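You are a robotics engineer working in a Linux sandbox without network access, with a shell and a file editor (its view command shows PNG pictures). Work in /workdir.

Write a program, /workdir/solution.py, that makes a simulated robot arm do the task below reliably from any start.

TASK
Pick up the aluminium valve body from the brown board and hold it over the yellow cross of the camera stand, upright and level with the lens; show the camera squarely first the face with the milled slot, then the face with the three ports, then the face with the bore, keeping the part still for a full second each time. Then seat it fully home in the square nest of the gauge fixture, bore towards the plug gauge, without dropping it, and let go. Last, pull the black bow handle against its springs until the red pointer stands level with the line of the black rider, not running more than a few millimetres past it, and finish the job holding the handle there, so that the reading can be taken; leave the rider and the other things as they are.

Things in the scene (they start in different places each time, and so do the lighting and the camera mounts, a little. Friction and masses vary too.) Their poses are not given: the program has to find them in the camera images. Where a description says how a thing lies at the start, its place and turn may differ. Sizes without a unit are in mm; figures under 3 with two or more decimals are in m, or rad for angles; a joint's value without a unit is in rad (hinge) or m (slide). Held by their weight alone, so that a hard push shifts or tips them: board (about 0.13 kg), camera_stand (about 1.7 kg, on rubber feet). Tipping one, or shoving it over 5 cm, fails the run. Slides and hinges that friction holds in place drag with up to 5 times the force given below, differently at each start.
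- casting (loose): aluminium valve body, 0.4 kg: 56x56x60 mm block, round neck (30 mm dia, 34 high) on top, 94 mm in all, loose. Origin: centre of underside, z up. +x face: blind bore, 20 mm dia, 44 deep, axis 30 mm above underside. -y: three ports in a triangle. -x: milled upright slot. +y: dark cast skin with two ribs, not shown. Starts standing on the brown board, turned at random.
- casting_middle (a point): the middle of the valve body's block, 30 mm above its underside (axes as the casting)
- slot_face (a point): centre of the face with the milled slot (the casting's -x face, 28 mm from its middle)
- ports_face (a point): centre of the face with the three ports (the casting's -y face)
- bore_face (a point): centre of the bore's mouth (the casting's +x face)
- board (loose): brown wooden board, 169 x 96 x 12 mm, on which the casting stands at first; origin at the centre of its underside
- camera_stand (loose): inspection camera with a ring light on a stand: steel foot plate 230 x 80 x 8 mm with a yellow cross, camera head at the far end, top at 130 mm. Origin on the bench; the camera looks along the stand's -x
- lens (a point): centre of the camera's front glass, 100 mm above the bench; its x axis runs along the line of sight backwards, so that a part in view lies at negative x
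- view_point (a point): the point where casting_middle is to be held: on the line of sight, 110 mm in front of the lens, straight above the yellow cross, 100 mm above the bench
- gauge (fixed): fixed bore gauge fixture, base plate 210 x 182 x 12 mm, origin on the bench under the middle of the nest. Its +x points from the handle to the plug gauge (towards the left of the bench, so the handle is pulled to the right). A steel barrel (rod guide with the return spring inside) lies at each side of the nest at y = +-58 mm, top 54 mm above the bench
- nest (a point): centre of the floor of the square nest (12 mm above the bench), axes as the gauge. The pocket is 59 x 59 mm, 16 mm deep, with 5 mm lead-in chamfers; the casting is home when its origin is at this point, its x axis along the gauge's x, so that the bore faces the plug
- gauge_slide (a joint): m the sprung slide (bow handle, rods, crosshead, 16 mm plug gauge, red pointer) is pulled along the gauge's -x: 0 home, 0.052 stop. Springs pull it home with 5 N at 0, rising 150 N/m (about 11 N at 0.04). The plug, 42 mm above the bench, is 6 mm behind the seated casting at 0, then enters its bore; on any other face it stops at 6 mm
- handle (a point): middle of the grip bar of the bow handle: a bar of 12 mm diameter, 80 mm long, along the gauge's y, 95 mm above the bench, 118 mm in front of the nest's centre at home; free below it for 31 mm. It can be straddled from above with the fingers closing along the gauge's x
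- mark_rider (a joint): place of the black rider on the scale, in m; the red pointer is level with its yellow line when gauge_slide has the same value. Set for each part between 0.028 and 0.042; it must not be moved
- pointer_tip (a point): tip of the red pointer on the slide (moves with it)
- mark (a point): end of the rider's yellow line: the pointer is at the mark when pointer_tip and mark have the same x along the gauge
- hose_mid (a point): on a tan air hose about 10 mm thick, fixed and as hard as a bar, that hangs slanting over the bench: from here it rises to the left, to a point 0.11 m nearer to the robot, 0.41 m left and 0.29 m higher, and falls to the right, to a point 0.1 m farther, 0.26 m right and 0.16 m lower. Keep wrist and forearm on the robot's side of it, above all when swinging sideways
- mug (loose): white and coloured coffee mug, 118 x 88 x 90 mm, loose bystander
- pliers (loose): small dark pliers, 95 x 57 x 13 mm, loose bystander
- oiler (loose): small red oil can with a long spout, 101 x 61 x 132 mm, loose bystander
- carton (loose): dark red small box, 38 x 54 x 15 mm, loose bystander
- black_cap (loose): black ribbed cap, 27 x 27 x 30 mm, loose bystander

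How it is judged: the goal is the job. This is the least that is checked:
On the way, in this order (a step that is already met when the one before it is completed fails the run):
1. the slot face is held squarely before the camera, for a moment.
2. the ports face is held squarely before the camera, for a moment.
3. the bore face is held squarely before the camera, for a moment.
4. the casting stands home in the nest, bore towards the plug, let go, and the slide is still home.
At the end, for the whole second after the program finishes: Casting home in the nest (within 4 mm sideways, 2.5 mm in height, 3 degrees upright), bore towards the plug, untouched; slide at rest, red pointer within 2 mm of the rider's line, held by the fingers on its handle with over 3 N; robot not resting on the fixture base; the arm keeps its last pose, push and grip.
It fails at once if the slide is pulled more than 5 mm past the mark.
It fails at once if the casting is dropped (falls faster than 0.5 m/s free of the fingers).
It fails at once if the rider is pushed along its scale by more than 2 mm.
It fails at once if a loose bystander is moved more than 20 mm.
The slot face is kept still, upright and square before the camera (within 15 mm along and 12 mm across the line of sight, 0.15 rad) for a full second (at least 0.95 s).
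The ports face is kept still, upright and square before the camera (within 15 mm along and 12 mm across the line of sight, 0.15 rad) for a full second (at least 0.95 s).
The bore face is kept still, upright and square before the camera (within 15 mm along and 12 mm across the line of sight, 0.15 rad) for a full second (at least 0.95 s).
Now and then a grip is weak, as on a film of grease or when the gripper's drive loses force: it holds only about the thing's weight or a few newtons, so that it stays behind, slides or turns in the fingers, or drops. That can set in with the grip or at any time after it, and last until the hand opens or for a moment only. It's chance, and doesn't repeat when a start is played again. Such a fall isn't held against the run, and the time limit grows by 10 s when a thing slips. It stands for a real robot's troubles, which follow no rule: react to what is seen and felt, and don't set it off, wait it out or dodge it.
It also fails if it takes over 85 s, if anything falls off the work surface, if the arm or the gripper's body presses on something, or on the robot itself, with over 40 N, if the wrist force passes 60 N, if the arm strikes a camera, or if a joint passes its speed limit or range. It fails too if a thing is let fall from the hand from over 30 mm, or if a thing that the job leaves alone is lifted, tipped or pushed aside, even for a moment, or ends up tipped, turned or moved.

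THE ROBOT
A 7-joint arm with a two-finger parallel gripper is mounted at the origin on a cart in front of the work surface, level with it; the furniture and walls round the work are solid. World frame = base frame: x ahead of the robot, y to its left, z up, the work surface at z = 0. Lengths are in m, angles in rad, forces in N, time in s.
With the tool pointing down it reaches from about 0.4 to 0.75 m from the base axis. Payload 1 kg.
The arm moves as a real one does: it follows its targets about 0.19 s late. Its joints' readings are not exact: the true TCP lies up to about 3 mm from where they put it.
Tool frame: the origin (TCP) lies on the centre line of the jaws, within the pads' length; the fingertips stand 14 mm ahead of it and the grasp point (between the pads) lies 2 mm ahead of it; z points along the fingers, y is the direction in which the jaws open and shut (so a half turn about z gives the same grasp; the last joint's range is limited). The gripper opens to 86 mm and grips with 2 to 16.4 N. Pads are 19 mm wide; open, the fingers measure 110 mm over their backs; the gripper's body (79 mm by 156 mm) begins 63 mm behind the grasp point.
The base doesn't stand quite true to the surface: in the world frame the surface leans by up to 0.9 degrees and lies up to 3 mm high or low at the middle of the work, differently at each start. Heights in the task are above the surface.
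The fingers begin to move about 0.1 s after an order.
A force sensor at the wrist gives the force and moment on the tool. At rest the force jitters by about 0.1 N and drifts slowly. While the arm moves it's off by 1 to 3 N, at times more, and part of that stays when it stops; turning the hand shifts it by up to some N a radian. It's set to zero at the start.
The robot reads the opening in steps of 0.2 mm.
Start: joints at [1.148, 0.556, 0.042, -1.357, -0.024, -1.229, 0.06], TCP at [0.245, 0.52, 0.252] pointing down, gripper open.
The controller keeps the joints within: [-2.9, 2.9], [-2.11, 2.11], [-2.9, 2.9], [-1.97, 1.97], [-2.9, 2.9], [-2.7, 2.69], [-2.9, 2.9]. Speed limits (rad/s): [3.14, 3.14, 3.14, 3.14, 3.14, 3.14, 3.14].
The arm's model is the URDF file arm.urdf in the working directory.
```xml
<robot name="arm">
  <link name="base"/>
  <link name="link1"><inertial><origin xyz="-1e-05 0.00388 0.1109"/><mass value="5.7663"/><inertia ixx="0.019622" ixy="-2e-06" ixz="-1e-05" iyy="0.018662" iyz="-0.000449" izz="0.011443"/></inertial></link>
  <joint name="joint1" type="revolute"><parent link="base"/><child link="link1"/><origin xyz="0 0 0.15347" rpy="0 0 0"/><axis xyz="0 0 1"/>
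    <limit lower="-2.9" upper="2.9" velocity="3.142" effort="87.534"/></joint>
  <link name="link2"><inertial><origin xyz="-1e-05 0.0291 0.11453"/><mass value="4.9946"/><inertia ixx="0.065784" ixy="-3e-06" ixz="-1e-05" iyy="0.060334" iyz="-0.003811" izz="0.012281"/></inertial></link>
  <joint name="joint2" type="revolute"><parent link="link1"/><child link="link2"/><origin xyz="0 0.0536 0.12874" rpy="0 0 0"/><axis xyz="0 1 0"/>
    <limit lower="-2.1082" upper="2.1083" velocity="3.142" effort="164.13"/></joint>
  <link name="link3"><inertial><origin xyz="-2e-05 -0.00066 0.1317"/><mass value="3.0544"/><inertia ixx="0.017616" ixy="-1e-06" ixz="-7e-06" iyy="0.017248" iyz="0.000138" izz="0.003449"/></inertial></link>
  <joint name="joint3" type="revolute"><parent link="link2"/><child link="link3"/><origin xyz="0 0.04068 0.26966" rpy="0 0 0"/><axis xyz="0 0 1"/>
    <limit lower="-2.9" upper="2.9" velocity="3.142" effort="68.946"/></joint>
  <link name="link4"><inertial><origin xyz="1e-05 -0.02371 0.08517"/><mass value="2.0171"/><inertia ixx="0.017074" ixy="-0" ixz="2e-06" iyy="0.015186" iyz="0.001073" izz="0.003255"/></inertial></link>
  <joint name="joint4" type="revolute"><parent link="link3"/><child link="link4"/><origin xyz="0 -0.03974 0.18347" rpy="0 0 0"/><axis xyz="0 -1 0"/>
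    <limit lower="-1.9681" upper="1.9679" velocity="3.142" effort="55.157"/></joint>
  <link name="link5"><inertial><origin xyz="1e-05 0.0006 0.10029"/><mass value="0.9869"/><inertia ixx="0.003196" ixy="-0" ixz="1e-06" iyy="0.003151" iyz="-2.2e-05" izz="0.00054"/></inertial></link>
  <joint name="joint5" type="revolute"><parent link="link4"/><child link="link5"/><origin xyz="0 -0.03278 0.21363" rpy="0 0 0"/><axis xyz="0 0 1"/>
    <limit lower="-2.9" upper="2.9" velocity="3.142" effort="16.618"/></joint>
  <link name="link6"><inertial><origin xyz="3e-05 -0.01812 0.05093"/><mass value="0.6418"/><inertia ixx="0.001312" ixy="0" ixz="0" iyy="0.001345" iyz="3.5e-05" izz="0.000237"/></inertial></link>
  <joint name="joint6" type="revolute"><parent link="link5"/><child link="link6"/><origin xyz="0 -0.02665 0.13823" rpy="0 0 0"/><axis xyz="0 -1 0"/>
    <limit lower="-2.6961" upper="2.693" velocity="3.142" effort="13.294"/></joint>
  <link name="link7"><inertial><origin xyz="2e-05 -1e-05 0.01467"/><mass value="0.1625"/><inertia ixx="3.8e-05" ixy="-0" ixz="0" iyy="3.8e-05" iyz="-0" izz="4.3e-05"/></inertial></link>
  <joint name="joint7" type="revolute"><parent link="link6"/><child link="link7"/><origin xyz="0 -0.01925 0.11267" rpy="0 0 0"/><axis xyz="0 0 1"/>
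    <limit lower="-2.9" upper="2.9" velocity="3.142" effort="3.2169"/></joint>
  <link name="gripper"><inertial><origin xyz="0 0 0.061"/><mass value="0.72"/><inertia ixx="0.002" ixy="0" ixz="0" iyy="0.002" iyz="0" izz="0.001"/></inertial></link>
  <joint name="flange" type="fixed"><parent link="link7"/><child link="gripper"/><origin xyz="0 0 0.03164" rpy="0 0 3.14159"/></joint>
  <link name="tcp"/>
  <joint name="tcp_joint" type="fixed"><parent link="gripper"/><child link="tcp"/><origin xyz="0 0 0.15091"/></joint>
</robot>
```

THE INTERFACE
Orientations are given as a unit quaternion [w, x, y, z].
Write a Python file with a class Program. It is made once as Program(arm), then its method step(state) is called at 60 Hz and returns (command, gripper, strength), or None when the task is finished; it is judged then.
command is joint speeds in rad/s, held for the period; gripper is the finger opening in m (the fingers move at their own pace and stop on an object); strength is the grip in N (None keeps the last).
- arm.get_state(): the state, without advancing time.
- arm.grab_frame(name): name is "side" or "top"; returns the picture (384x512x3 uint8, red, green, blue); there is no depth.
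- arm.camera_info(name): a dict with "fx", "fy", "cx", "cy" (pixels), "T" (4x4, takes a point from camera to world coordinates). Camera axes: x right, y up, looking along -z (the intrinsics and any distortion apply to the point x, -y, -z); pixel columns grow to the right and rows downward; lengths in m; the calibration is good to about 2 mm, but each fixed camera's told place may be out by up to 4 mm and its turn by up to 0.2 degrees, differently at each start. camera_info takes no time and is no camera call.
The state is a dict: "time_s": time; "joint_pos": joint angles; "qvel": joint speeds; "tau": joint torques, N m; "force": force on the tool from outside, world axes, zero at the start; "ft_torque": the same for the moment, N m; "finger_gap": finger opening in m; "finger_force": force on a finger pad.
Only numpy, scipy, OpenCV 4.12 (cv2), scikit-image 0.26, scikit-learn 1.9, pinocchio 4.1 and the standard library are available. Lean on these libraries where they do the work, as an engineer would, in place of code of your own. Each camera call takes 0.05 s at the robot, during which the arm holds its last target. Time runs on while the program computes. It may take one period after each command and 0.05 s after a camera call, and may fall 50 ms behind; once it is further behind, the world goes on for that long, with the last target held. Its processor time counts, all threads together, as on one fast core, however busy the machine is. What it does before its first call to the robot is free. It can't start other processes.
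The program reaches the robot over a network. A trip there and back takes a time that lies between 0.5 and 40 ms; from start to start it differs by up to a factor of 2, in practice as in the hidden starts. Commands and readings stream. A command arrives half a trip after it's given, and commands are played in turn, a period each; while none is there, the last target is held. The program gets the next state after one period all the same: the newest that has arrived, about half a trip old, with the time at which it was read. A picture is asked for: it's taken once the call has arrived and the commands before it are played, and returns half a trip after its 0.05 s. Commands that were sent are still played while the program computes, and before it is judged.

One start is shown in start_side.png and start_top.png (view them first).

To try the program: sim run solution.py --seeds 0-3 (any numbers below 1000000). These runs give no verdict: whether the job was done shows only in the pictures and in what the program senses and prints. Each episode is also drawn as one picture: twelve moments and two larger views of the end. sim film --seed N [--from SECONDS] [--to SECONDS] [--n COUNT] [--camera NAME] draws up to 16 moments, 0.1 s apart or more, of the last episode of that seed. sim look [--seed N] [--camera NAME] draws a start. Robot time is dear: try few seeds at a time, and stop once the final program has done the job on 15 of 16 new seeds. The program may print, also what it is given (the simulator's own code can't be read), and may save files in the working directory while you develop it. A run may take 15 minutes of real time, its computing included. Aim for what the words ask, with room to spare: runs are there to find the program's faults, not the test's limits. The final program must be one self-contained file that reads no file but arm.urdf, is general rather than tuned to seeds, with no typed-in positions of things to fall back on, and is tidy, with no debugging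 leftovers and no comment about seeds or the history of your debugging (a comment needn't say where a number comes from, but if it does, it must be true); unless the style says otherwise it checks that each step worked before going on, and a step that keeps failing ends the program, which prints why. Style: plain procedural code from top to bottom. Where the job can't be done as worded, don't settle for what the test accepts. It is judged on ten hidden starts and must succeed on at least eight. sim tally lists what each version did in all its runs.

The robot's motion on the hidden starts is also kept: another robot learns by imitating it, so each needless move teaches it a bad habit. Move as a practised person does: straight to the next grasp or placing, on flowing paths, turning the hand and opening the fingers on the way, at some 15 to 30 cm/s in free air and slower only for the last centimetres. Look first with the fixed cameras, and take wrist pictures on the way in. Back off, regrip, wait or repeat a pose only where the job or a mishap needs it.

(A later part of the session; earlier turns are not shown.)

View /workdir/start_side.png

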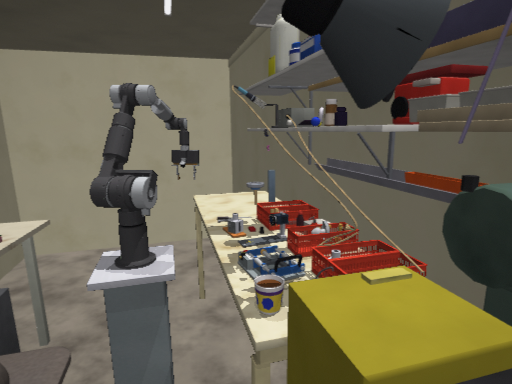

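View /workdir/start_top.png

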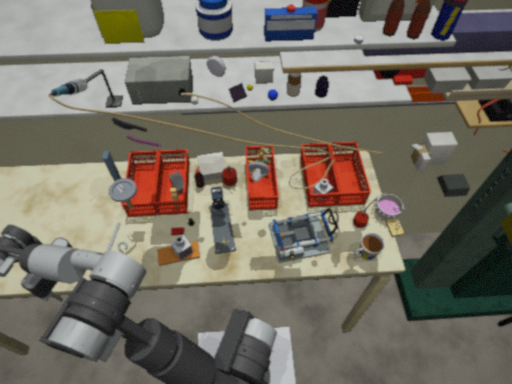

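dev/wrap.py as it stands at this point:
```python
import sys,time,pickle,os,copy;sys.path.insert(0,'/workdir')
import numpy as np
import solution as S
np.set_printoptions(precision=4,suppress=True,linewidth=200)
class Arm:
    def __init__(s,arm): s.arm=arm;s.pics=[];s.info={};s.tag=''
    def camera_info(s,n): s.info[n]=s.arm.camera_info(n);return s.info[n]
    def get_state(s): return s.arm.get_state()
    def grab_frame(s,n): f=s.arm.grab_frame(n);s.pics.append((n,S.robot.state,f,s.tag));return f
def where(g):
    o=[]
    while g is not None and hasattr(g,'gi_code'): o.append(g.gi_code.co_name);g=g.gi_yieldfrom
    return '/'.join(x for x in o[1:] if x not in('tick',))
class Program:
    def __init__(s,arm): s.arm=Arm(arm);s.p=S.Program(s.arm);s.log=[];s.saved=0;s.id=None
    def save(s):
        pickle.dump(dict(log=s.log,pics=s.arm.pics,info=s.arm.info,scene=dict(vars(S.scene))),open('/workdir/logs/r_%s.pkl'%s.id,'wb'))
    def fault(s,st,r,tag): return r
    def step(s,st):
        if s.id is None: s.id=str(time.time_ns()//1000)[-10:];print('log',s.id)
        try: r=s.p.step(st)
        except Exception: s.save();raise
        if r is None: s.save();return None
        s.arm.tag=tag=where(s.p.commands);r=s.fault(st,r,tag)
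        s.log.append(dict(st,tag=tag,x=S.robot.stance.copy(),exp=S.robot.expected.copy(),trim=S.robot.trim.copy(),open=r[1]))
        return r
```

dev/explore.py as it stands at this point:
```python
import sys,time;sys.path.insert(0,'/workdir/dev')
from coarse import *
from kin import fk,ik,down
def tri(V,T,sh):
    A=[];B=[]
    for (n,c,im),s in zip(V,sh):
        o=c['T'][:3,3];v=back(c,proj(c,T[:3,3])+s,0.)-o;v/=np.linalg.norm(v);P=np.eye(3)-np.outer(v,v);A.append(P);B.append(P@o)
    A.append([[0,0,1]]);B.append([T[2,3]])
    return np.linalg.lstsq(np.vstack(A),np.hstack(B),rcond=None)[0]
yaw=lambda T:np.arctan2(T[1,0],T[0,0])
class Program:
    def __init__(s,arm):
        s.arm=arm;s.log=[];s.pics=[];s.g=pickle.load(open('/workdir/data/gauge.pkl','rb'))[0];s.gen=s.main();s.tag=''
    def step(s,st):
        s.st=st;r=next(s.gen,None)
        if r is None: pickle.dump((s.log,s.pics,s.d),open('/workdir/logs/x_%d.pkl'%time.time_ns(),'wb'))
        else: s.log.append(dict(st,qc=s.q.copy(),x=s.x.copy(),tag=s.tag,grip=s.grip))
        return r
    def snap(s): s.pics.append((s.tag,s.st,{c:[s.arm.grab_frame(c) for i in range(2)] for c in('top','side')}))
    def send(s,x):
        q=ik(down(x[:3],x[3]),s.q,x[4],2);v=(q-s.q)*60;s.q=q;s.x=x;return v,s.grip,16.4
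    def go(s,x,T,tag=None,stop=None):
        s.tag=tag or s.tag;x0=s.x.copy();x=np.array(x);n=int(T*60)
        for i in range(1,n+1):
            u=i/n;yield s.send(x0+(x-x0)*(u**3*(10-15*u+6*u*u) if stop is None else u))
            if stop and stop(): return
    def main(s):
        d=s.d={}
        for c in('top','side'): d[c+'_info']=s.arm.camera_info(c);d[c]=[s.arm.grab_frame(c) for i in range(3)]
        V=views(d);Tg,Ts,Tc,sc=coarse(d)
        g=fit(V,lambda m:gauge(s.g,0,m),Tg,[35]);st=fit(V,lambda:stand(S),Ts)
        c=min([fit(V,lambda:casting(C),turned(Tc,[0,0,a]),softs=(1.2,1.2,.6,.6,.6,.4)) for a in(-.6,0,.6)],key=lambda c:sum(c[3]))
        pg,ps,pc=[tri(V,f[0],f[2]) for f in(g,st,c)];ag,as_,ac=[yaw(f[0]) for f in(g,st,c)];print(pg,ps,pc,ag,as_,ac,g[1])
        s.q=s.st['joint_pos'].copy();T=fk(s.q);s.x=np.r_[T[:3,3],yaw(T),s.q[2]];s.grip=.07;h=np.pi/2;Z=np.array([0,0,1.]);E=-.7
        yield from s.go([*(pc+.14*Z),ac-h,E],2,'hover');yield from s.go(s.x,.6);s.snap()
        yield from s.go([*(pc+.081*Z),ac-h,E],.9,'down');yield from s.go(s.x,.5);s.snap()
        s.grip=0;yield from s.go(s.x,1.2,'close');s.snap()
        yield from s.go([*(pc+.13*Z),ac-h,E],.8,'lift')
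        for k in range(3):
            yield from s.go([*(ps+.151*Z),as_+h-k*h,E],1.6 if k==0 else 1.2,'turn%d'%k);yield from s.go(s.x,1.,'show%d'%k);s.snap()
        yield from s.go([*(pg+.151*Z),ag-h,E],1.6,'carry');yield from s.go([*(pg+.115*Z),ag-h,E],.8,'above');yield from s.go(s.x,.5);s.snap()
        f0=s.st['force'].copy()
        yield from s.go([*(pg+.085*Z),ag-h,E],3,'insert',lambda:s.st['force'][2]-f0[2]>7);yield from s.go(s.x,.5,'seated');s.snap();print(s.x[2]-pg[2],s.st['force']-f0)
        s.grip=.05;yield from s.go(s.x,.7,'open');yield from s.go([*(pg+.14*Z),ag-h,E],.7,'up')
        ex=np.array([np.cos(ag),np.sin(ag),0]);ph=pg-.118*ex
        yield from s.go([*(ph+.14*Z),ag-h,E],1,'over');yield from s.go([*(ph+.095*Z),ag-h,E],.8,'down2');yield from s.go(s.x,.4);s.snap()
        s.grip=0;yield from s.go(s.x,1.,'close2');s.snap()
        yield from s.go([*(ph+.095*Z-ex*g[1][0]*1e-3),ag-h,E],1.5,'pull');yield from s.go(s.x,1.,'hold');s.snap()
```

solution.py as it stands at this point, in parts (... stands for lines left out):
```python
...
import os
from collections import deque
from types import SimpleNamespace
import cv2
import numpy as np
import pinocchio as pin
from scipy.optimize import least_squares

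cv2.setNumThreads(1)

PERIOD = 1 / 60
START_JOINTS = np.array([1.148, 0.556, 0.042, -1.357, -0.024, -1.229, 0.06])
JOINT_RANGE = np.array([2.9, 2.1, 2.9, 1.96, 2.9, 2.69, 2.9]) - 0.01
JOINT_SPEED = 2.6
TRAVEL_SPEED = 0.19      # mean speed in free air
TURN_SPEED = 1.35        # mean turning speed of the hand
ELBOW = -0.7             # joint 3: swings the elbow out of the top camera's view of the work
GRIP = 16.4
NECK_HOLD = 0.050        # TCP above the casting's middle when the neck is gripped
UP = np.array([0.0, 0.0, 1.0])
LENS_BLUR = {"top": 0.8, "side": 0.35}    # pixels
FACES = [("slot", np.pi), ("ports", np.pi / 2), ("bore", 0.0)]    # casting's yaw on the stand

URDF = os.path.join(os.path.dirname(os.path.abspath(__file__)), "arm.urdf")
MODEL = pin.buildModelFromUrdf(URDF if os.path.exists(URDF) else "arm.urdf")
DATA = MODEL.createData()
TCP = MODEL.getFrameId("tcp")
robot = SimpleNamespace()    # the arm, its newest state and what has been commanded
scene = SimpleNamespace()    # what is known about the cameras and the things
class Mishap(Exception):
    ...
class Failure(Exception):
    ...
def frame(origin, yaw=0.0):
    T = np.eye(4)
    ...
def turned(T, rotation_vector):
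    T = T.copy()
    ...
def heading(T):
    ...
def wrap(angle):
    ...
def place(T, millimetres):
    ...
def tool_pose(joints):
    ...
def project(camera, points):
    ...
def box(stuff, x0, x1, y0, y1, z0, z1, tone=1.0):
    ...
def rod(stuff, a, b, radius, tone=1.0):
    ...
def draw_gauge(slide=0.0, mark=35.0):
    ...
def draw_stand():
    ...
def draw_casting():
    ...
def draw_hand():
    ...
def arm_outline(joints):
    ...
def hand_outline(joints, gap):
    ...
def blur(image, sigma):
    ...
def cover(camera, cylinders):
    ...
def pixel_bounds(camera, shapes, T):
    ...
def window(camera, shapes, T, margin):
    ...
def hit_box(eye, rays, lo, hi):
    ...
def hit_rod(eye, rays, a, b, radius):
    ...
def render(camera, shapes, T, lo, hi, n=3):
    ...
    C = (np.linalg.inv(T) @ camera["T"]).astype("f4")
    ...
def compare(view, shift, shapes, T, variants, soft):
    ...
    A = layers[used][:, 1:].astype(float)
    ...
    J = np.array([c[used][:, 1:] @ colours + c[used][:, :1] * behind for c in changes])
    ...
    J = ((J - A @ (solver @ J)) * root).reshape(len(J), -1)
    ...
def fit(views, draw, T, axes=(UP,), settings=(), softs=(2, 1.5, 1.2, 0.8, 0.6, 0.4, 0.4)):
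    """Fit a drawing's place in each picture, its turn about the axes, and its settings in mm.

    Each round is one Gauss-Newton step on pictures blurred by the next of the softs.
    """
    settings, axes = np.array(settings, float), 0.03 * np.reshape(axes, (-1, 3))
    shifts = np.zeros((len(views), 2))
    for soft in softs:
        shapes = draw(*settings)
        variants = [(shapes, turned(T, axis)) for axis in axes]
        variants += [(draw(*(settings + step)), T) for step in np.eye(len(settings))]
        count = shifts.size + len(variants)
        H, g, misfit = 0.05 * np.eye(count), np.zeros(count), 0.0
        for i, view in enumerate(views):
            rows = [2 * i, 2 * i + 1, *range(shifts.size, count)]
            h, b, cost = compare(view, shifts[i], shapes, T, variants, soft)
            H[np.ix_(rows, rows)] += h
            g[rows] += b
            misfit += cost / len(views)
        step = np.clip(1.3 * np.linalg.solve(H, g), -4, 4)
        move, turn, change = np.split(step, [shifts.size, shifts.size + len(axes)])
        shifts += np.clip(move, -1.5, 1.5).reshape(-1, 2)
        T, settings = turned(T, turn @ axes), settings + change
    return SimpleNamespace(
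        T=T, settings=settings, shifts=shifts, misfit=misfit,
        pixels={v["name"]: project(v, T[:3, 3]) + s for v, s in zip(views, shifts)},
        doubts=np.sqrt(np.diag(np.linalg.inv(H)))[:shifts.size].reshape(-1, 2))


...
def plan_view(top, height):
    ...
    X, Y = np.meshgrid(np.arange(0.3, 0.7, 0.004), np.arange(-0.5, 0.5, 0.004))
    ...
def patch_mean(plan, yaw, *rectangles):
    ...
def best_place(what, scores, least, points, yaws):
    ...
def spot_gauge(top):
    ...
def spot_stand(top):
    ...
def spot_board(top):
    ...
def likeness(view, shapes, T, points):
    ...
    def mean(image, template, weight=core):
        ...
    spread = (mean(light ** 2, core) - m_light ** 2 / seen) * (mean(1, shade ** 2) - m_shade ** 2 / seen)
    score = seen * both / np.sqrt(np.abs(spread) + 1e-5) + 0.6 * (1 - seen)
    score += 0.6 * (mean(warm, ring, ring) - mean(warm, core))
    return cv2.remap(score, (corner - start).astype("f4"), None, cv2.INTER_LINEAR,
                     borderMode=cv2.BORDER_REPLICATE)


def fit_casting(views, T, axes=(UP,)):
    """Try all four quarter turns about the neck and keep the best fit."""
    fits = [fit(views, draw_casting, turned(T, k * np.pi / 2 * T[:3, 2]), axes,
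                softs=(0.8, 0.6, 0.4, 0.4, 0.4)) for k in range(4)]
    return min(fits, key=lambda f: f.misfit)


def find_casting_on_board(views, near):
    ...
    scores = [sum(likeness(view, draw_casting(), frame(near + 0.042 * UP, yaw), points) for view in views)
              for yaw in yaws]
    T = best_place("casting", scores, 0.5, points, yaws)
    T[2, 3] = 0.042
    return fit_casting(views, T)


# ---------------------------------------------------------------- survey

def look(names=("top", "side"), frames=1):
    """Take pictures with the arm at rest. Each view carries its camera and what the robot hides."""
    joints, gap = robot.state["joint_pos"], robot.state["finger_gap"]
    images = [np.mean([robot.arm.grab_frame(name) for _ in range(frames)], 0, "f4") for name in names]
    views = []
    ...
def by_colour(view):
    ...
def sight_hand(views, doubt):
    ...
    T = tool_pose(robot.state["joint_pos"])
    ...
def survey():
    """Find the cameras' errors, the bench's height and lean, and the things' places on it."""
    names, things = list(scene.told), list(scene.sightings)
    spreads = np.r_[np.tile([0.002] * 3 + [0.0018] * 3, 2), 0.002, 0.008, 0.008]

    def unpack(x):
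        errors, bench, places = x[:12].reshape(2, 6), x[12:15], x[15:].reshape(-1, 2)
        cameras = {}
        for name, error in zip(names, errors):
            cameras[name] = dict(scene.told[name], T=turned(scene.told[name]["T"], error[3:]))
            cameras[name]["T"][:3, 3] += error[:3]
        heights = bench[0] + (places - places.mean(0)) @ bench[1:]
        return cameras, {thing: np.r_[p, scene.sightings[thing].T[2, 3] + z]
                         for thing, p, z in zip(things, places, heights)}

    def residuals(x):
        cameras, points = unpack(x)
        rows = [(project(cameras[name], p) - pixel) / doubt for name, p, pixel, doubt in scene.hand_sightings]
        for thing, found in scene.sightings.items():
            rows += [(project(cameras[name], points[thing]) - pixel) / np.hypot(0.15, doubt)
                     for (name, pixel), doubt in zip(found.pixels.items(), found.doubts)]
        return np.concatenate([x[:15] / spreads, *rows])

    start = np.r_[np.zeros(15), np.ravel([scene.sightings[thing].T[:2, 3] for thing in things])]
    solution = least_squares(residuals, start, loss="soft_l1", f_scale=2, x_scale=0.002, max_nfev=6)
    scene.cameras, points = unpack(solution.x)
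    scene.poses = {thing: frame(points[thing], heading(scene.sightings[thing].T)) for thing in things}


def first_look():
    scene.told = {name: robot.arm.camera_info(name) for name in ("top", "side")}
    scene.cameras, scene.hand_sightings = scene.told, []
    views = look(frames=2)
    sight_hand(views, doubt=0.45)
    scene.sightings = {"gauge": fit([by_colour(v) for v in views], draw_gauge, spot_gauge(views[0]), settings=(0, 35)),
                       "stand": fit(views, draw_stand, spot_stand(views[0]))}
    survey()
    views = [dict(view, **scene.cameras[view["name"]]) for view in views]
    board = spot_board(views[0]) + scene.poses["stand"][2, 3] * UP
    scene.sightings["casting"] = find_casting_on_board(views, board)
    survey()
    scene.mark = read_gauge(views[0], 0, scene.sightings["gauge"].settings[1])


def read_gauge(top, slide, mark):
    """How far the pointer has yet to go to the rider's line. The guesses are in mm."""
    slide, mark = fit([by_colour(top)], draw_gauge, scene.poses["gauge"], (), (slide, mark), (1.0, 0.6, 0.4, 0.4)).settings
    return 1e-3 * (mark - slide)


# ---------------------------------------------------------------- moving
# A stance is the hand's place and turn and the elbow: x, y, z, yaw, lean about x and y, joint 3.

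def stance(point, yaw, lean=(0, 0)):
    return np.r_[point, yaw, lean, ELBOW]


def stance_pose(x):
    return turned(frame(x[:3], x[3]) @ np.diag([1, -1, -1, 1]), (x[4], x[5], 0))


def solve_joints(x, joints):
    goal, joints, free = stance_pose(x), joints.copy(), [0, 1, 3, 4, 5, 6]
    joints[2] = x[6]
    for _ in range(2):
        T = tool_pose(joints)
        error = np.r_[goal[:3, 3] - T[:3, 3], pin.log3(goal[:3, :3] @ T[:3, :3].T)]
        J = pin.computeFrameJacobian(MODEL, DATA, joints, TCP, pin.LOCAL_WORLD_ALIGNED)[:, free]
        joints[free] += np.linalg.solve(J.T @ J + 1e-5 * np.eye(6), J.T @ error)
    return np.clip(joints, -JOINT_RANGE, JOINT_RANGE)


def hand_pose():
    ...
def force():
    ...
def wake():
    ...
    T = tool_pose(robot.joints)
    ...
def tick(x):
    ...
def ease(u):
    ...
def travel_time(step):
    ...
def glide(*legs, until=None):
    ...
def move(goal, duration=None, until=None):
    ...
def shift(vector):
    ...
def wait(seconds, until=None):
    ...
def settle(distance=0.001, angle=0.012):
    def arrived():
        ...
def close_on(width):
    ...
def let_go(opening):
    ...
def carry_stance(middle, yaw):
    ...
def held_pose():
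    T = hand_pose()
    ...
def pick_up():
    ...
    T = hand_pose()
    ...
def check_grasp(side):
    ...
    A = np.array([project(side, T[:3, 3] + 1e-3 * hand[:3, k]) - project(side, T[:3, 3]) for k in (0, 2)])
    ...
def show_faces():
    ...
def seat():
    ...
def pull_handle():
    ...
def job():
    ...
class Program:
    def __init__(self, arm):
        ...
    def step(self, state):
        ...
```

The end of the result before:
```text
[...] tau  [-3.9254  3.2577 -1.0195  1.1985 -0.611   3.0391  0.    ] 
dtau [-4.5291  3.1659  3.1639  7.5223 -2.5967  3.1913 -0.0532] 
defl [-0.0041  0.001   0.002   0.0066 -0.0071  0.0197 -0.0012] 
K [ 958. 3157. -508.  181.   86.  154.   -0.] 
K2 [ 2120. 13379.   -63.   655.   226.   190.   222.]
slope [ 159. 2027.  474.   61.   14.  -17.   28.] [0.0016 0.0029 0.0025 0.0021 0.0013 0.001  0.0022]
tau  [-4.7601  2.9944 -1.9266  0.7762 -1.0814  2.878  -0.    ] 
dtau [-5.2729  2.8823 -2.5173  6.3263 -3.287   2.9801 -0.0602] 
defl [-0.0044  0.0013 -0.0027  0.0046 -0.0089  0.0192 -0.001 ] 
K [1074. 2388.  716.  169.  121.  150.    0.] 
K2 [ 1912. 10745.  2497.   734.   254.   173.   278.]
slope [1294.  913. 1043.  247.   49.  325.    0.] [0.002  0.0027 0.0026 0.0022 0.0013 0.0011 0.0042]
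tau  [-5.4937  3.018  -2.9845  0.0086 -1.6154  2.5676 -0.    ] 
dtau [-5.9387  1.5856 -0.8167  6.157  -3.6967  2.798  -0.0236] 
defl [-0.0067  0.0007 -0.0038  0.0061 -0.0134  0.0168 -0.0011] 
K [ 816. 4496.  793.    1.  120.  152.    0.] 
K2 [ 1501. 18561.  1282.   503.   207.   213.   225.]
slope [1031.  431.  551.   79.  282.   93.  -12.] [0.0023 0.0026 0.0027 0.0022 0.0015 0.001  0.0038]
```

```bash
cd /workdir && python3 - <<'E'
s=open('solution.py').read()
s=s.replace("NECK_HOLD = 0.050 ","NECK_HOLD = 0.053 ")
s=s.replace("JOINT_SPEED = 2.6\n","JOINT_SPEED = 2.6\nJOINT_STIFFNESS = np.array([1000, 2000, 700, 500, 130, 150, 200])    # N m / rad\n")
s=s.replace("0.03 * np.reshape(axes","0.05 * np.reshape(axes")
# casting search
a=s.index('def fit_casting');b=s.index('# ---------------------------------------------------------------- survey')
s=s[:a]+'''def fit_casting(views, T, axes):
    """Try all four quarter turns about the neck, and polish the best."""
    fits = [fit(views, draw_casting, turned(T, k * np.pi / 2 * T[:3, 2]), axes, softs=(0.8, 0.6, 0.4, 0.4))
            for k in range(4)]
    best = min(fits, key=lambda found: found.misfit)
    return fit(views, draw_casting, best.T, axes, softs=(0.8, 0.6, 0.4, 0.4, 0.3, 0.3))


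def best_likeness(views, shapes, attitudes, near, reach, heights):
    """The pose, among the attitudes and the places round near, that both pictures agree on best."""
    offsets = np.arange(-reach, reach + 1e-6, 0.0035)
    points = np.stack(np.meshgrid(offsets, offsets, heights), -1).reshape(len(offsets), -1, 3) + near
    best, best_score = None, -np.inf
    for attitude in attitudes:
        T = turned(frame(near + np.mean(heights) * UP), pin.log3(attitude))
        score = sum(likeness(view, shapes, T, points) for view in views)
        if score.max() > best_score:
            T[:3, 3] = points.reshape(-1, 3)[score.argmax()]
            best, best_score = T, score.max()
    return best, best_score


def find_casting_on_board(views, board):
    attitudes = [pin.exp3(yaw * UP) for yaw in np.arange(0, 2 * np.pi, np.pi / 8)]
    T, score = best_likeness(views, draw_casting(), attitudes, board, 0.12, [0.042])
    found = fit_casting(views, T, [UP])
    found.T[2, 3] = 0.042
    found.sure = score > 1.9 and found.doubts.max() < 0.2
    return found


def find_fallen_casting(views, near):
    """Search the bench round a point for the casting, standing, leaning or lying, and return its pose."""
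    yaws = [pin.exp3(yaw * UP) for yaw in np.arange(0, 2 * np.pi, np.pi / 10)]
    ground = np.r_[near[:2], scene.poses["stand"][2, 3]]
    best, best_score = None, 1.6
    for attitudes in (yaws[:5], [R @ pin.exp3(np.array([0, 0.45, 0])) for R in yaws],
                      [R @ pin.exp3(np.array([0, np.pi / 2, 0])) for R in yaws]):
        T, _ = best_likeness(views, draw_casting()[:3], attitudes, ground, 0.15, np.arange(0.029, 0.09, 0.005))
        found = fit_casting(views, T, np.eye(3))
        T = found.T
        T[:3, 3] = least_squares(lambda p: np.concatenate([project(v, p) - found.pixels[v["name"]] for v in views]),
                                 T[:3, 3]).x
        _, score = best_likeness(views, draw_casting(), [T[:3, :3]], T[:3, 3], 0.0035, [0.0])
        print("  cand", T[:3, 3], T[:3, 2], heading(T), score, found.misfit)
        if score > best_score:
            best, best_score = T, score
    return best


'''+s[b:]
# survey
s=s.replace('''    spreads = np.r_[np.tile([0.002] * 3 + [0.0018] * 3, 2), 0.002, 0.008, 0.008]

    def unpack(x):
        errors, bench, places = x[:12].reshape(2, 6), x[12:15], x[15:].reshape(-1, 2)''','''    spreads = np.r_[np.tile([0.002] * 3 + [0.0018] * 3, 2), 0.002, 0.008, 0.008, [0.0015] * 3]

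    def unpack(x):
        errors, bench, arm_error, places = x[:12].reshape(2, 6), x[12:15], x[15:18], x[18:].reshape(-1, 2)''').replace('+= error[:3]\n','+= error[:3] + arm_error\n').replace('heights = bench[0] +','heights = bench[0] + arm_error[2] +').replace('x[:15] / spreads','x[:18] / spreads').replace('np.zeros(15), np.ravel','np.zeros(18), np.ravel')
s=s.replace('''    scene.poses = {thing: frame(points[thing], heading(scene.sightings[thing].T)) for thing in things}
''','''    scene.poses = {thing: frame(points[thing], heading(scene.sightings[thing].T)) for thing in things}


def calibrated(views):
    return [dict(view, **scene.cameras[view["name"]]) for view in views]
''')
a=s.index('def first_look');b=s.index('def read_gauge')
s=s[:a]+'''def first_look():
    """Find everything. Returns the casting's pose, and whether it was seen well."""
    scene.told = {name: robot.arm.camera_info(name) for name in ("top", "side")}
    scene.cameras, scene.hand_sightings = scene.told, []
    views = look(frames=2)
    sight_hand(views, doubt=0.5)
    gauge = fit([by_colour(v) for v in views], lambda mark: draw_gauge(0, mark), spot_gauge(views[0]), settings=[35])
    scene.sightings = {"gauge": gauge, "stand": fit(views, draw_stand, spot_stand(views[0]))}
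    survey()
    views = calibrated(views)
    scene.mark = read_gauge(views[0], 0, gauge.settings[0])
    if not 0.025 < scene.mark < 0.045:
        raise Failure("the rider is not to be seen on its scale")
    casting = find_casting_on_board(views, spot_board(views[0]) + scene.poses["stand"][2, 3] * UP)
    scene.sightings["casting"] = casting
    survey()
    return scene.poses["casting"], casting.sure


'''+s[b:]
a=s.index('def solve_joints');b=s.index('class Program')
s=s[:a]+'''def jacobian(joints):
    return pin.computeFrameJacobian(MODEL, DATA, joints, TCP, pin.LOCAL_WORLD_ALIGNED)


def solve_joints(x, joints):
    goal, joints, free = stance_pose(x), joints.copy(), [0, 1, 3, 4, 5, 6]
    joints[2] = x[6]
    for _ in range(2):
        T, J = tool_pose(joints), jacobian(joints)[:, free]
        error = np.r_[goal[:3, 3] - T[:3, 3], pin.log3(goal[:3, :3] @ T[:3, :3].T)]
        joints[free] += np.linalg.solve(J.T @ J + 1e-5 * np.eye(6), J.T @ error)
    return np.clip(joints, -JOINT_RANGE, JOINT_RANGE)


def hand_pose():
    return tool_pose(robot.state["joint_pos"])


def force():
    """The wrist force, smoothed over the last few periods."""
    return np.mean(robot.forces, 0)


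def wake():
    measured = robot.state["joint_pos"]
    robot.target = measured + np.clip(START_JOINTS - measured, -0.02, 0.02)
    robot.joints, robot.expected = robot.target.copy(), robot.target.copy()
    robot.on_the_way = deque([robot.target], maxlen=5)
    robot.forces = deque([robot.state["force"]], maxlen=4)
    robot.trim, robot.trimming, robot.push = np.zeros(7), True, np.zeros(3)
    T = tool_pose(robot.joints)
    robot.stance = np.r_[T[:3, 3], heading(T), 0, 0, robot.joints[2]]
    robot.opening, robot.holding = 0.086, None


def tick(x):
    """Command one period towards a stance, and watch the grip and the wrist force."""
    robot.stance, robot.joints = x, solve_joints(x, robot.joints)

    # The joints follow with a delay and a lag. Most of what friction then leaves over is trimmed
    # out, but not all, or they would hunt. The give under a wanted push is allowed for.
    robot.on_the_way.append(robot.target)
    robot.expected += (robot.on_the_way[0] - robot.expected) * PERIOD / 0.125
    if robot.trimming:
        robot.trim += 0.15 * (0.7 * np.clip(robot.expected - robot.state["joint_pos"], -0.012, 0.012) - robot.trim)
    give = robot.push @ jacobian(robot.joints)[:3] / JOINT_STIFFNESS
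    speeds = (np.clip(robot.joints + robot.trim + give, -JOINT_RANGE, JOINT_RANGE) - robot.target) / PERIOD
    speeds /= max(1, np.abs(speeds).max() / JOINT_SPEED)
    robot.target = robot.target + PERIOD * speeds
    yield speeds, robot.opening, GRIP

    robot.forces.append(robot.state["force"])
    if robot.holding and abs(robot.state["finger_gap"] - robot.holding) > 0.003:
        robot.holding = None
        raise Mishap("the grip gave way")


def ease(u):
    return 0.5 - 0.5 * np.cos(np.pi * np.clip(u, 0, 1))


def shift(vector):
    return np.r_[vector, np.zeros(4)]


def travel_time(step):
    return max(np.linalg.norm(step[:3]) / TRAVEL_SPEED, np.abs(step[3:]).max() / TURN_SPEED, 0.5)


def glide(*legs, until=None):
    """Follow legs (change of stance, start time, duration) that overlap into one flowing path.

    Returns whether the path was cut short by until().
    """
    start, end = robot.stance, max(begin + duration for _, begin, duration in legs)
    for t in np.arange(PERIOD, end + PERIOD, PERIOD):
        yield from tick(start + sum(step * ease((t - begin) / duration) for step, begin, duration in legs))
        if until and until():
            return True
    return False


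def move(goal, duration=None, until=None):
    step = goal - robot.stance
    return (yield from glide((step, 0, duration or travel_time(step)), until=until))


def wait(seconds, until=None):
    end = robot.state["time_s"] + seconds
    while robot.state["time_s"] < end:
        if until and until():
            return True
        yield from tick(robot.stance)
    return False


def settle():
    """Stop trimming and let the arm come to rest."""
    yield from wait(0.12)
    robot.trimming = False
    yield from wait(0.6, lambda: np.abs(robot.target - robot.expected).max() < 0.001 * 8
                    and np.abs(robot.target - robot.expected)[:6].max() < 0.0015)


def bumping(limit):
    """A test for a wrist force that differs from the present one by more than the limit."""
    before = force()
    return lambda: np.linalg.norm(force() - before) > limit


def ease_off():
    """Take back what has been commanded beyond the hand's real place."""
    robot.trimming = False
    yield from move(np.r_[hand_pose()[:3, 3], robot.stance[3:]], 0.1)


def close_on(width):
    """Close the fingers gently on something of this width."""
    while robot.opening > width - 0.006:
        robot.opening -= 0.07 * PERIOD
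        yield from tick(robot.stance)
    robot.opening = 0.0
    firm = yield from wait(0.5, lambda: robot.state["finger_force"] > 0.7 * GRIP)
    yield from wait(0.05)
    if abs(robot.state["finger_gap"] - width) > 0.003:
        raise Mishap("the fingers missed")
    if not firm:
        raise Mishap("the grip is weak")
    robot.holding = robot.state["finger_gap"]


def let_go(opening):
    robot.holding, robot.opening = None, opening
    yield from wait(0.8, lambda: robot.state["finger_gap"] > opening - 0.012)


# ---------------------------------------------------------------- handling the casting
# scene.offset is the casting's middle in the tool frame, scene.twist its yaw less the hand's.

def carry_stance(middle, yaw):
    """The stance that puts the held casting's middle at a point, turned by yaw."""
    x = stance(middle, yaw - scene.twist)
    x[:3] -= stance_pose(x)[:3, :3] @ scene.offset
    return x


def held_pose():
    T = hand_pose()
    return frame(place(T, 1e3 * scene.offset), heading(T) + scene.twist)


def reachable_yaw(point, yaw):
    """The nearest yaw of the hand that joint 7 allows at a point."""
    middle = np.arctan2(point[1], point[0]) - 0.45
    return middle + np.clip(wrap(yaw - middle), -2.55, 2.55)


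def over_gauge(point):
    return np.all(np.abs((point - scene.poses["gauge"][:3, 3]) @ scene.poses["gauge"][:3, :2]) < (0.16, 0.14))


def pick_up(casting):
    """Grip the neck from above, which leaves all four faces free."""
    axis = casting[:3, 2]
    lean = np.cross(UP, axis)
    lean *= 1 / np.sinc(np.arccos(min(axis[2], 1)) / np.pi)
    yaw = heading(turned(casting, -lean))
    neck = casting[:3, 3] + NECK_HOLD * axis
    goal = stance(neck, reachable_yaw(neck, yaw - np.pi / 2), lean[:2])
    robot.opening, robot.trimming = 0.056, True
    down = shift(-0.05 * axis)
    across = goal - down - robot.stance
    time = travel_time(across)
    if (yield from glide((across, 0, time), (down, 0.8 * time, 0.85), until=bumping(9))):
        raise Mishap("the hand bumped into something on the way to the casting")
    yield from settle()
    yield from close_on(0.030)
    T = hand_pose()
    scene.twist = np.pi / 2 + wrap(yaw - heading(turned(T, -lean)) - np.pi / 2)
    scene.offset = (casting[:3, 3] - T[:3, 3]) @ T[:3, :3] * (1, 0, 1)


def carry(goal, height, then=None):
    """Lift the casting to a height and swing it across to the goal, the inward part first.

    That keeps the wrist clear of the hose and the casting clear of the lens.
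    """
    robot.trimming = True
    start = robot.stance
    rise, down = shift(max(height - start[2], 0) * UP), shift((goal[2] - max(height, start[2])) * UP)
    across = goal - start - rise - down
    time, lift_time = travel_time(across), 0.4 + 5 * rise[2]
    begin = 0 if rise[2] < 0.02 else lift_time * (0.85 if over_gauge(start[:3]) else 0.5)
    depth = across[:3] @ scene.poses["stand"][:3, 0]
    deep = shift(depth * scene.poses["stand"][:3, 0])
    legs = [(rise, 0, lift_time), (across - deep, begin, time), (deep, begin + 0.2 * time * (depth > 0), 0.8 * time)]
    if down[2] < -0.001:
        legs.append((down, begin + time - 0.15, 0.7))
    if (yield from glide(*legs, until=bumping(14))):
        raise Mishap("the casting bumped into something")
    yield from settle()


def check_grasp(side):
    """How far the casting hangs from where it is thought to, by the side camera: offset and twist."""
    T, hand = held_pose(), hand_pose()
    best, score = best_likeness([side], draw_casting(), [T[:3, :3]], T[:3, 3], 0, np.arange(-0.026, 0.008, 0.002))
    found = fit([side], draw_casting, best, softs=(1.2, 0.8, 0.6, 0.4, 0.4, 0.3))
    pixel = project(side, T[:3, 3])
    A = np.array([project(side, T[:3, 3] + 1e-3 * hand[:3, k]) - pixel for k in (0, 2)])
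    across, along = 1e-3 * np.linalg.solve(A @ A.T + np.diag([0.01, 0]), A @ (found.pixels["side"] - pixel))
    print("  grasp %.1f %.1f %.3f" % (across * 1e3, along * 1e3, wrap(heading(found.T) - heading(T))), score, found.misfit)
    return np.array([across, 0, along]), wrap(heading(found.T) - heading(T))


def review():
    """With the arm at rest, refine the survey and the casting's place in the fingers."""
    views = look()
    sight_hand(views, doubt=0.3)
    survey()
    side = calibrated(views)[1]
    moved, turn = check_grasp(side)
    share = 1.0 if abs(moved[2]) > 0.003 else 0.6
    scene.offset = scene.offset + share * moved
    scene.twist += turn if abs(turn) > 0.09 else 0.25 * turn
    return side


def has_crept(side_before):
    """Whether the casting has moved in the fingers since an earlier picture."""
    (moved0, turn0), (moved, turn) = check_grasp(side_before), check_grasp(look(["side"])[0])
    return abs(moved[2] - moved0[2]) > 0.002 or abs(turn - turn0) > 0.07


def show_face(name, yaw):
    """Hold a face squarely before the lens and still for over a second."""
    def aim():
        stand = scene.poses["stand"]
        return frame(place(stand, (0, 0, 100)), heading(stand) + yaw)

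    for attempt in range(3):
        goal = carry_stance(aim()[:3, 3], heading(scene.poses["stand"]) + yaw)
        if attempt == 0 and np.linalg.norm(held_pose()[:3, 3] - aim()[:3, 3]) < 0.006:
            yield from move(np.r_[robot.stance[:3], goal[3:]])
            yield from settle()
        else:
            yield from carry(goal, goal[2])
        start = robot.state["time_s"]
        side = review()
        yield from tick(robot.stance)
        if robot.state["finger_force"] < 0.5 * GRIP or scene.offset[2] > NECK_HOLD + 0.012:
            break
        error = np.linalg.inv(aim()) @ held_pose()
        print(name, error[:3, 3], heading(error))
        if np.linalg.norm(error[:3, 3]) > 0.007 or abs(heading(error)) > 0.07:
            continue
        yield from wait(start + 0.95 - robot.state["time_s"])
        crept = has_crept(side)
        yield from tick(robot.stance)
        if not crept:
            return (yield from wait(start + 1.1 - robot.state["time_s"]))
    raise Mishap(f"the casting slips in the fingers while its {name} face is shown")


def seat():
    """Lower the casting into the nest until it is felt to stand on the floor, and let go."""
    for attempt in range(3):
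        gauge = scene.poses["gauge"]
        home = carry_stance(place(gauge, (0, 0, 42)), heading(gauge))
        above = home + shift(0.023 * UP)
        if attempt == 0:
            yield from carry(above, home[2] + 0.07)
        else:
            yield from move(above)
        hanging = force()

        def load():
            return (force() - hanging)[2]

        def height():
            return hand_pose()[2, 3] - home[2]

        def stopped():
            return load() > (4 if height() < 0.003 else 14)

        felt = yield from move(home - shift(0.003 * UP), 1.0, stopped)
        felt = felt or (yield from move(home - shift(0.007 * UP), 0.6, stopped))
        print("seat", felt, hand_pose()[:3, 3] - home[:3], force() - hanging)
        if height() < 0.004:
            yield from ease_off()
            yield from let_go(0.056)
            if felt:
                return
            raise Mishap("the nest's floor was not felt")
        robot.trimming = True
        yield from move(home + shift(0.045 * UP))
        yield from settle()
        review()
    raise Failure("the casting will not go into the nest")


def set_down():
    """Lower the casting until it stands on something, and let go."""
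    floor = carry_stance(np.r_[held_pose()[:2, 3], scene.poses["stand"][2, 3] + 0.025], robot.stance[3] + scene.twist)
    robot.trimming = False
    try:
        yield from move(floor + shift(0.02 * UP), 0.9, bumping(5))
        yield from move(floor, 1.0, bumping(4))
        yield from ease_off()
    except Mishap:
        pass


def look_for_casting(near):
    """Open the hand, draw it up and aside so that both cameras can see, and find the casting."""
    if robot.holding:
        yield from set_down()
    yield from let_go(0.056)
    for side in (0.07, 0.16):
        spot = np.r_[min(near[0], 0.5), near[1] + side, scene.poses["stand"][2, 3] + 0.19]
        goal = stance(spot, np.arctan2(spot[1], spot[0]))
        rise = shift(max(spot[2] - robot.stance[2], 0) * UP)
        across = goal - rise - robot.stance
        robot.trimming = True
        yield from glide((rise, 0, travel_time(rise)), (across, 0.6 * travel_time(rise), travel_time(across)))
        yield from settle()
        views = look(frames=2)
        sight_hand(views, doubt=0.3)
        survey()
        casting = find_fallen_casting(calibrated(views), near)
        if casting is not None:
            return casting
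    raise Failure("the casting is lost from sight")


def is_home(casting):
    error = np.linalg.inv(scene.poses["gauge"]) @ casting
    return np.linalg.norm(error[:3, 3] - 0.042 * UP) < 0.005 and np.linalg.norm(pin.log3(error[:3, :3])) < 0.15


def inspect_and_seat(casting, sure):
    faces = list(FACES)
    if not sure:
        casting = yield from look_for_casting(casting[:3, 3])
    for _ in range(4):
        try:
            if casting[2, 2] < 0.75:
                raise Failure("the casting lies on its side")
            yield from pick_up(casting)
            while faces:
                yield from show_face(*faces[0])
                faces.pop(0)
            return (yield from seat())
        except Mishap as mishap:
            print(f"At {robot.state['time_s']:.1f} s {mishap}; looking for the casting.")
        casting = yield from look_for_casting(hand_pose()[:3, 3])
        if not faces and is_home(casting):
            return
    raise Failure("the casting keeps getting away")


# ---------------------------------------------------------------- pulling the gauge

def reach_handle():
    gauge = scene.poses["gauge"]
    goal = stance(place(gauge, (-118, 0, 96)), heading(gauge) - np.pi / 2)
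    height = max(gauge[2, 3] + 0.138, robot.stance[2])
    rise, down = shift((height - robot.stance[2]) * UP), shift((goal[2] - height) * UP)
    across = goal - robot.stance - rise - down
    time = travel_time(across) + 0.15
    robot.trimming = True
    if (yield from glide((rise, 0, 0.55), (across, 0.35, time), (down, 0.35 + 0.65 * time, 0.7), until=bumping(14))):
        raise Failure("the hand bumped into something on the way to the handle")
    robot.opening = 0.03
    yield from settle()


def draw_slide(home, start, travel):
    """Draw the gripped handle from its home by the travel, against the springs."""
    direction = -scene.poses["gauge"][:3, 0]
    blocked = bumping(22)

    def step(lead):
        robot.push = direction * (5 * np.clip(lead / 0.003, 0, 1) + 150 * lead)
        yield from tick(start + shift(lead * direction))
        if blocked():
            raise Mishap("the slide is blocked")

    lead = first = (robot.stance - start)[:3] @ direction
    way = travel - (hand_pose()[:3, 3] - home) @ direction
    if abs(way) > 0.005:
        for t in np.arange(PERIOD, 1.1, PERIOD):
            lead = first + (way - 0.001 * np.sign(way)) * ease(t / 1.1)
            yield from step(lead)
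        yield from wait(0.2)
    for _ in range(150):
        left = travel - (hand_pose()[:3, 3] - home) @ direction
        if abs(left) < 0.0003:
            break
        lead += PERIOD * np.clip(2 * left + 0.001 * np.sign(left), -0.01, 0.01)
        yield from step(lead)
    yield from wait(0.25)
    return (hand_pose()[:3, 3] - home) @ direction


def pull_to_mark():
    start = robot.stance
    for _ in range(4):
        try:
            yield from close_on(0.012)
            home, travel = hand_pose()[:3, 3], scene.mark + 0.0003
            for _ in range(3):
                drawn = yield from draw_slide(home, start, travel)
                seen = read_gauge(look(["top"], 2)[0], 1e3 * drawn, 1e3 * scene.mark)
                yield from wait(0.05)
                print("mark", scene.mark, "drawn", drawn, "seen", seen, force())
                left = (seen + scene.mark + 0.0003 - drawn) / 2
                if abs(left) < 0.0007:
                    return
                travel = drawn + np.clip(left, -0.002, 0.002)
            raise Failure("the pointer will not stand at the mark")
        except Mishap as mishap:
            print(f"At {robot.state['time_s']:.1f} s {mishap}; taking the handle anew.")
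        robot.holding, robot.push = None, np.zeros(3)
        yield from move(start, 0.9)
        yield from settle()
        yield from let_go(0.034)
    raise Failure("the handle keeps getting away")


# ---------------------------------------------------------------- the job

def job():
    wake()
    try:
        casting, sure = first_look()
        yield from inspect_and_seat(casting, sure)
        yield from reach_handle()
        yield from pull_to_mark()
    except Failure as failure:
        print(f"Stopped: {failure}.")


'''+s[b:]
open('solution.py','w').write(s)
E
cat > dev/fault.py <<'E'
import sys;sys.path.insert(0,'/workdir/dev')
import wrap
from wrap import S,np
class Program(wrap.Program):
    """Shows extra faces to the side camera, then slackens the grip once."""
    def __init__(s,arm):
        S.FACES[:]=S.FACES+[('x',-.6),('y',-1.0)]
        super().__init__(arm);s.t=None
    def fault(s,st,r,tag):
        if s.t is None and S.robot.stance[3]<-2.3 and 'show_face/wait' in tag: s.t=st['time_s']
        if s.t and st['time_s']<s.t+.3: return r[0],0.033,r[2]
        return r
E
sim run dev/wrap.py --seeds 0; sim run dev/fault.py --seeds 4
```

```text
seed 0: ran (23.17 s, 0.8 s of it while the program computed)
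  peaks (forces smoothed over 0.04 s; joint_speed as a share of its limit): {'wrist_N': 13.38, 'joint_speed': 0.82}
  printed:
    log 1647024384
      grasp -1.0 -1.4 -0.041 1.1515031 5.336316166610353
    slot [0.     0.0008 0.001 ] -0.007210707270825167
      grasp -1.5 -2.2 -0.039 1.1330873 5.343341536411605
      grasp -1.1 -1.2 -0.027 1.1409239 5.34617337669981
      grasp -0.9 -1.8 -0.018 1.1321443 5.1793660149787835
    ports [-0.      0.0016  0.0002] 0.0028776223388422726
      grasp -0.2 -1.0 -0.006 1.1734719 5.179230651705992
      grasp -0.2 -0.6 -0.013 1.162951 5.223010533951947
      grasp 0.3 -1.9 -0.019 0.6866728 5.260222794913905
    bore [0.0004 0.001  0.0017] 0.002299402968945741
      grasp 0.3 -0.8 -0.007 0.7253066 5.261590590655025
      grasp 0.2 -0.9 0.000 0.7263445 5.301596220087607
    seat True [ 0.0017 -0.0005  0.001 ] [3.4683 0.5497 4.8116]
    mark 0.04034018121623835 drawn 0.0407222826394811 seen 0.0007741550116204863 [3.8257 8.9145 7.9191]
seed 0 drawn, picture: /workdir/pics/film_70_0.png
1 run
seed 4: ran (37.41 s, 2.29 s of it while the program computed)
  peaks (forces smoothed over 0.04 s; joint_speed as a share of its limit): {'wrist_N': 13.45, 'joint_speed': 0.82}
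  printed:
    log 1688495564
      grasp 0.3 0.4 -0.035 1.0557566 5.242397758771541
    slot [ 0.0031  0.0015 -0.0004] -0.008205725368813702
      grasp -1.1 -2.9 -0.031 1.0434326 5.250547492954076
      grasp 0.6 -0.3 0.001 1.036292 5.366064069985502
      grasp 0.1 0.1 0.011 1.0292957 5.23070712267477
    slot [ 0.0006 -0.0008  0.0007] 0.004197858961347832
      grasp 0.9 0.6 0.007 1.0362293 5.2433091157149
      grasp 0.2 -0.1 -0.009 1.0449631 5.209410256359874
      grasp 0.1 4.5 0.018 1.1532359 5.480312900020297
    ports [-0.0012  0.0002 -0.003 ] 0.006117603422542083
      grasp 0.1 0.0 0.016 1.1522617 5.485639570073843
      grasp -0.1 -0.1 0.021 1.1558657 5.475123145716016
      grasp -0.1 -0.2 0.016 0.56092775 5.267052598346546
    bore [-0.     -0.0013 -0.0033] 0.004469959641412803
      grasp -0.5 0.4 0.014 0.51660925 5.263210700613271
      grasp -0.1 -0.0 0.006 0.51586425 5.334924771382149
      grasp 0.9 -0.4 0.013 0.73948985 5.528058607175065
    x [ 0.0011 -0.0008 -0.0031] 0.003533346421731727
      grasp 0.6 -0.3 0.016 0.7488979 5.522704271546188
      grasp 0.6 -0.1 0.017 0.74607277 5.528109970192271
      grasp 1.4 -0.7 0.029 0.84292674 5.6188556334683994
    y [ 0.0009 -0.0007 -0.0034] 0.008639307262171488
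    At 17.9 s the grip gave way; looking for the casting.
      cand [0.4716 0.065  0.0413] [0.028  0.0071 0.9996] -0.9961098860034957 2.0928047 5.5950805335734035
      cand [0.4346 0.0617 0.067 ] [0.5923 0.0186 0.8055] -2.5595218794259993 1.3914512 6.428973902702565
      cand [0.4729 0.0627 0.0409] [-0.4076  0.9061 -0.1137] 1.792558672503604 1.6858702 5.930503183937399
      grasp -0.6 1.3 -0.005 0.8532043 5.598688522212993
    y [ 0.0004  0.     -0.0023] -0.0019119806736902665
      grasp -0.3 0.6 -0.006 0.8277643 5.5948861005862645
      grasp -0.2 0.4 -0.006 0.7968033 5.607432510199156
    seat True [ 0.0014 -0.0009  0.003 ] [ 2.2321  2.6035 12.41  ]
    mark 0.040932909342333304 drawn 0.041238868123397165 seen -5.633565893107573e-05 [ 0.9504 12.1997  7.0586]
seed 4 drawn, picture: /workdir/pics/film_71_4.png
1 run
```

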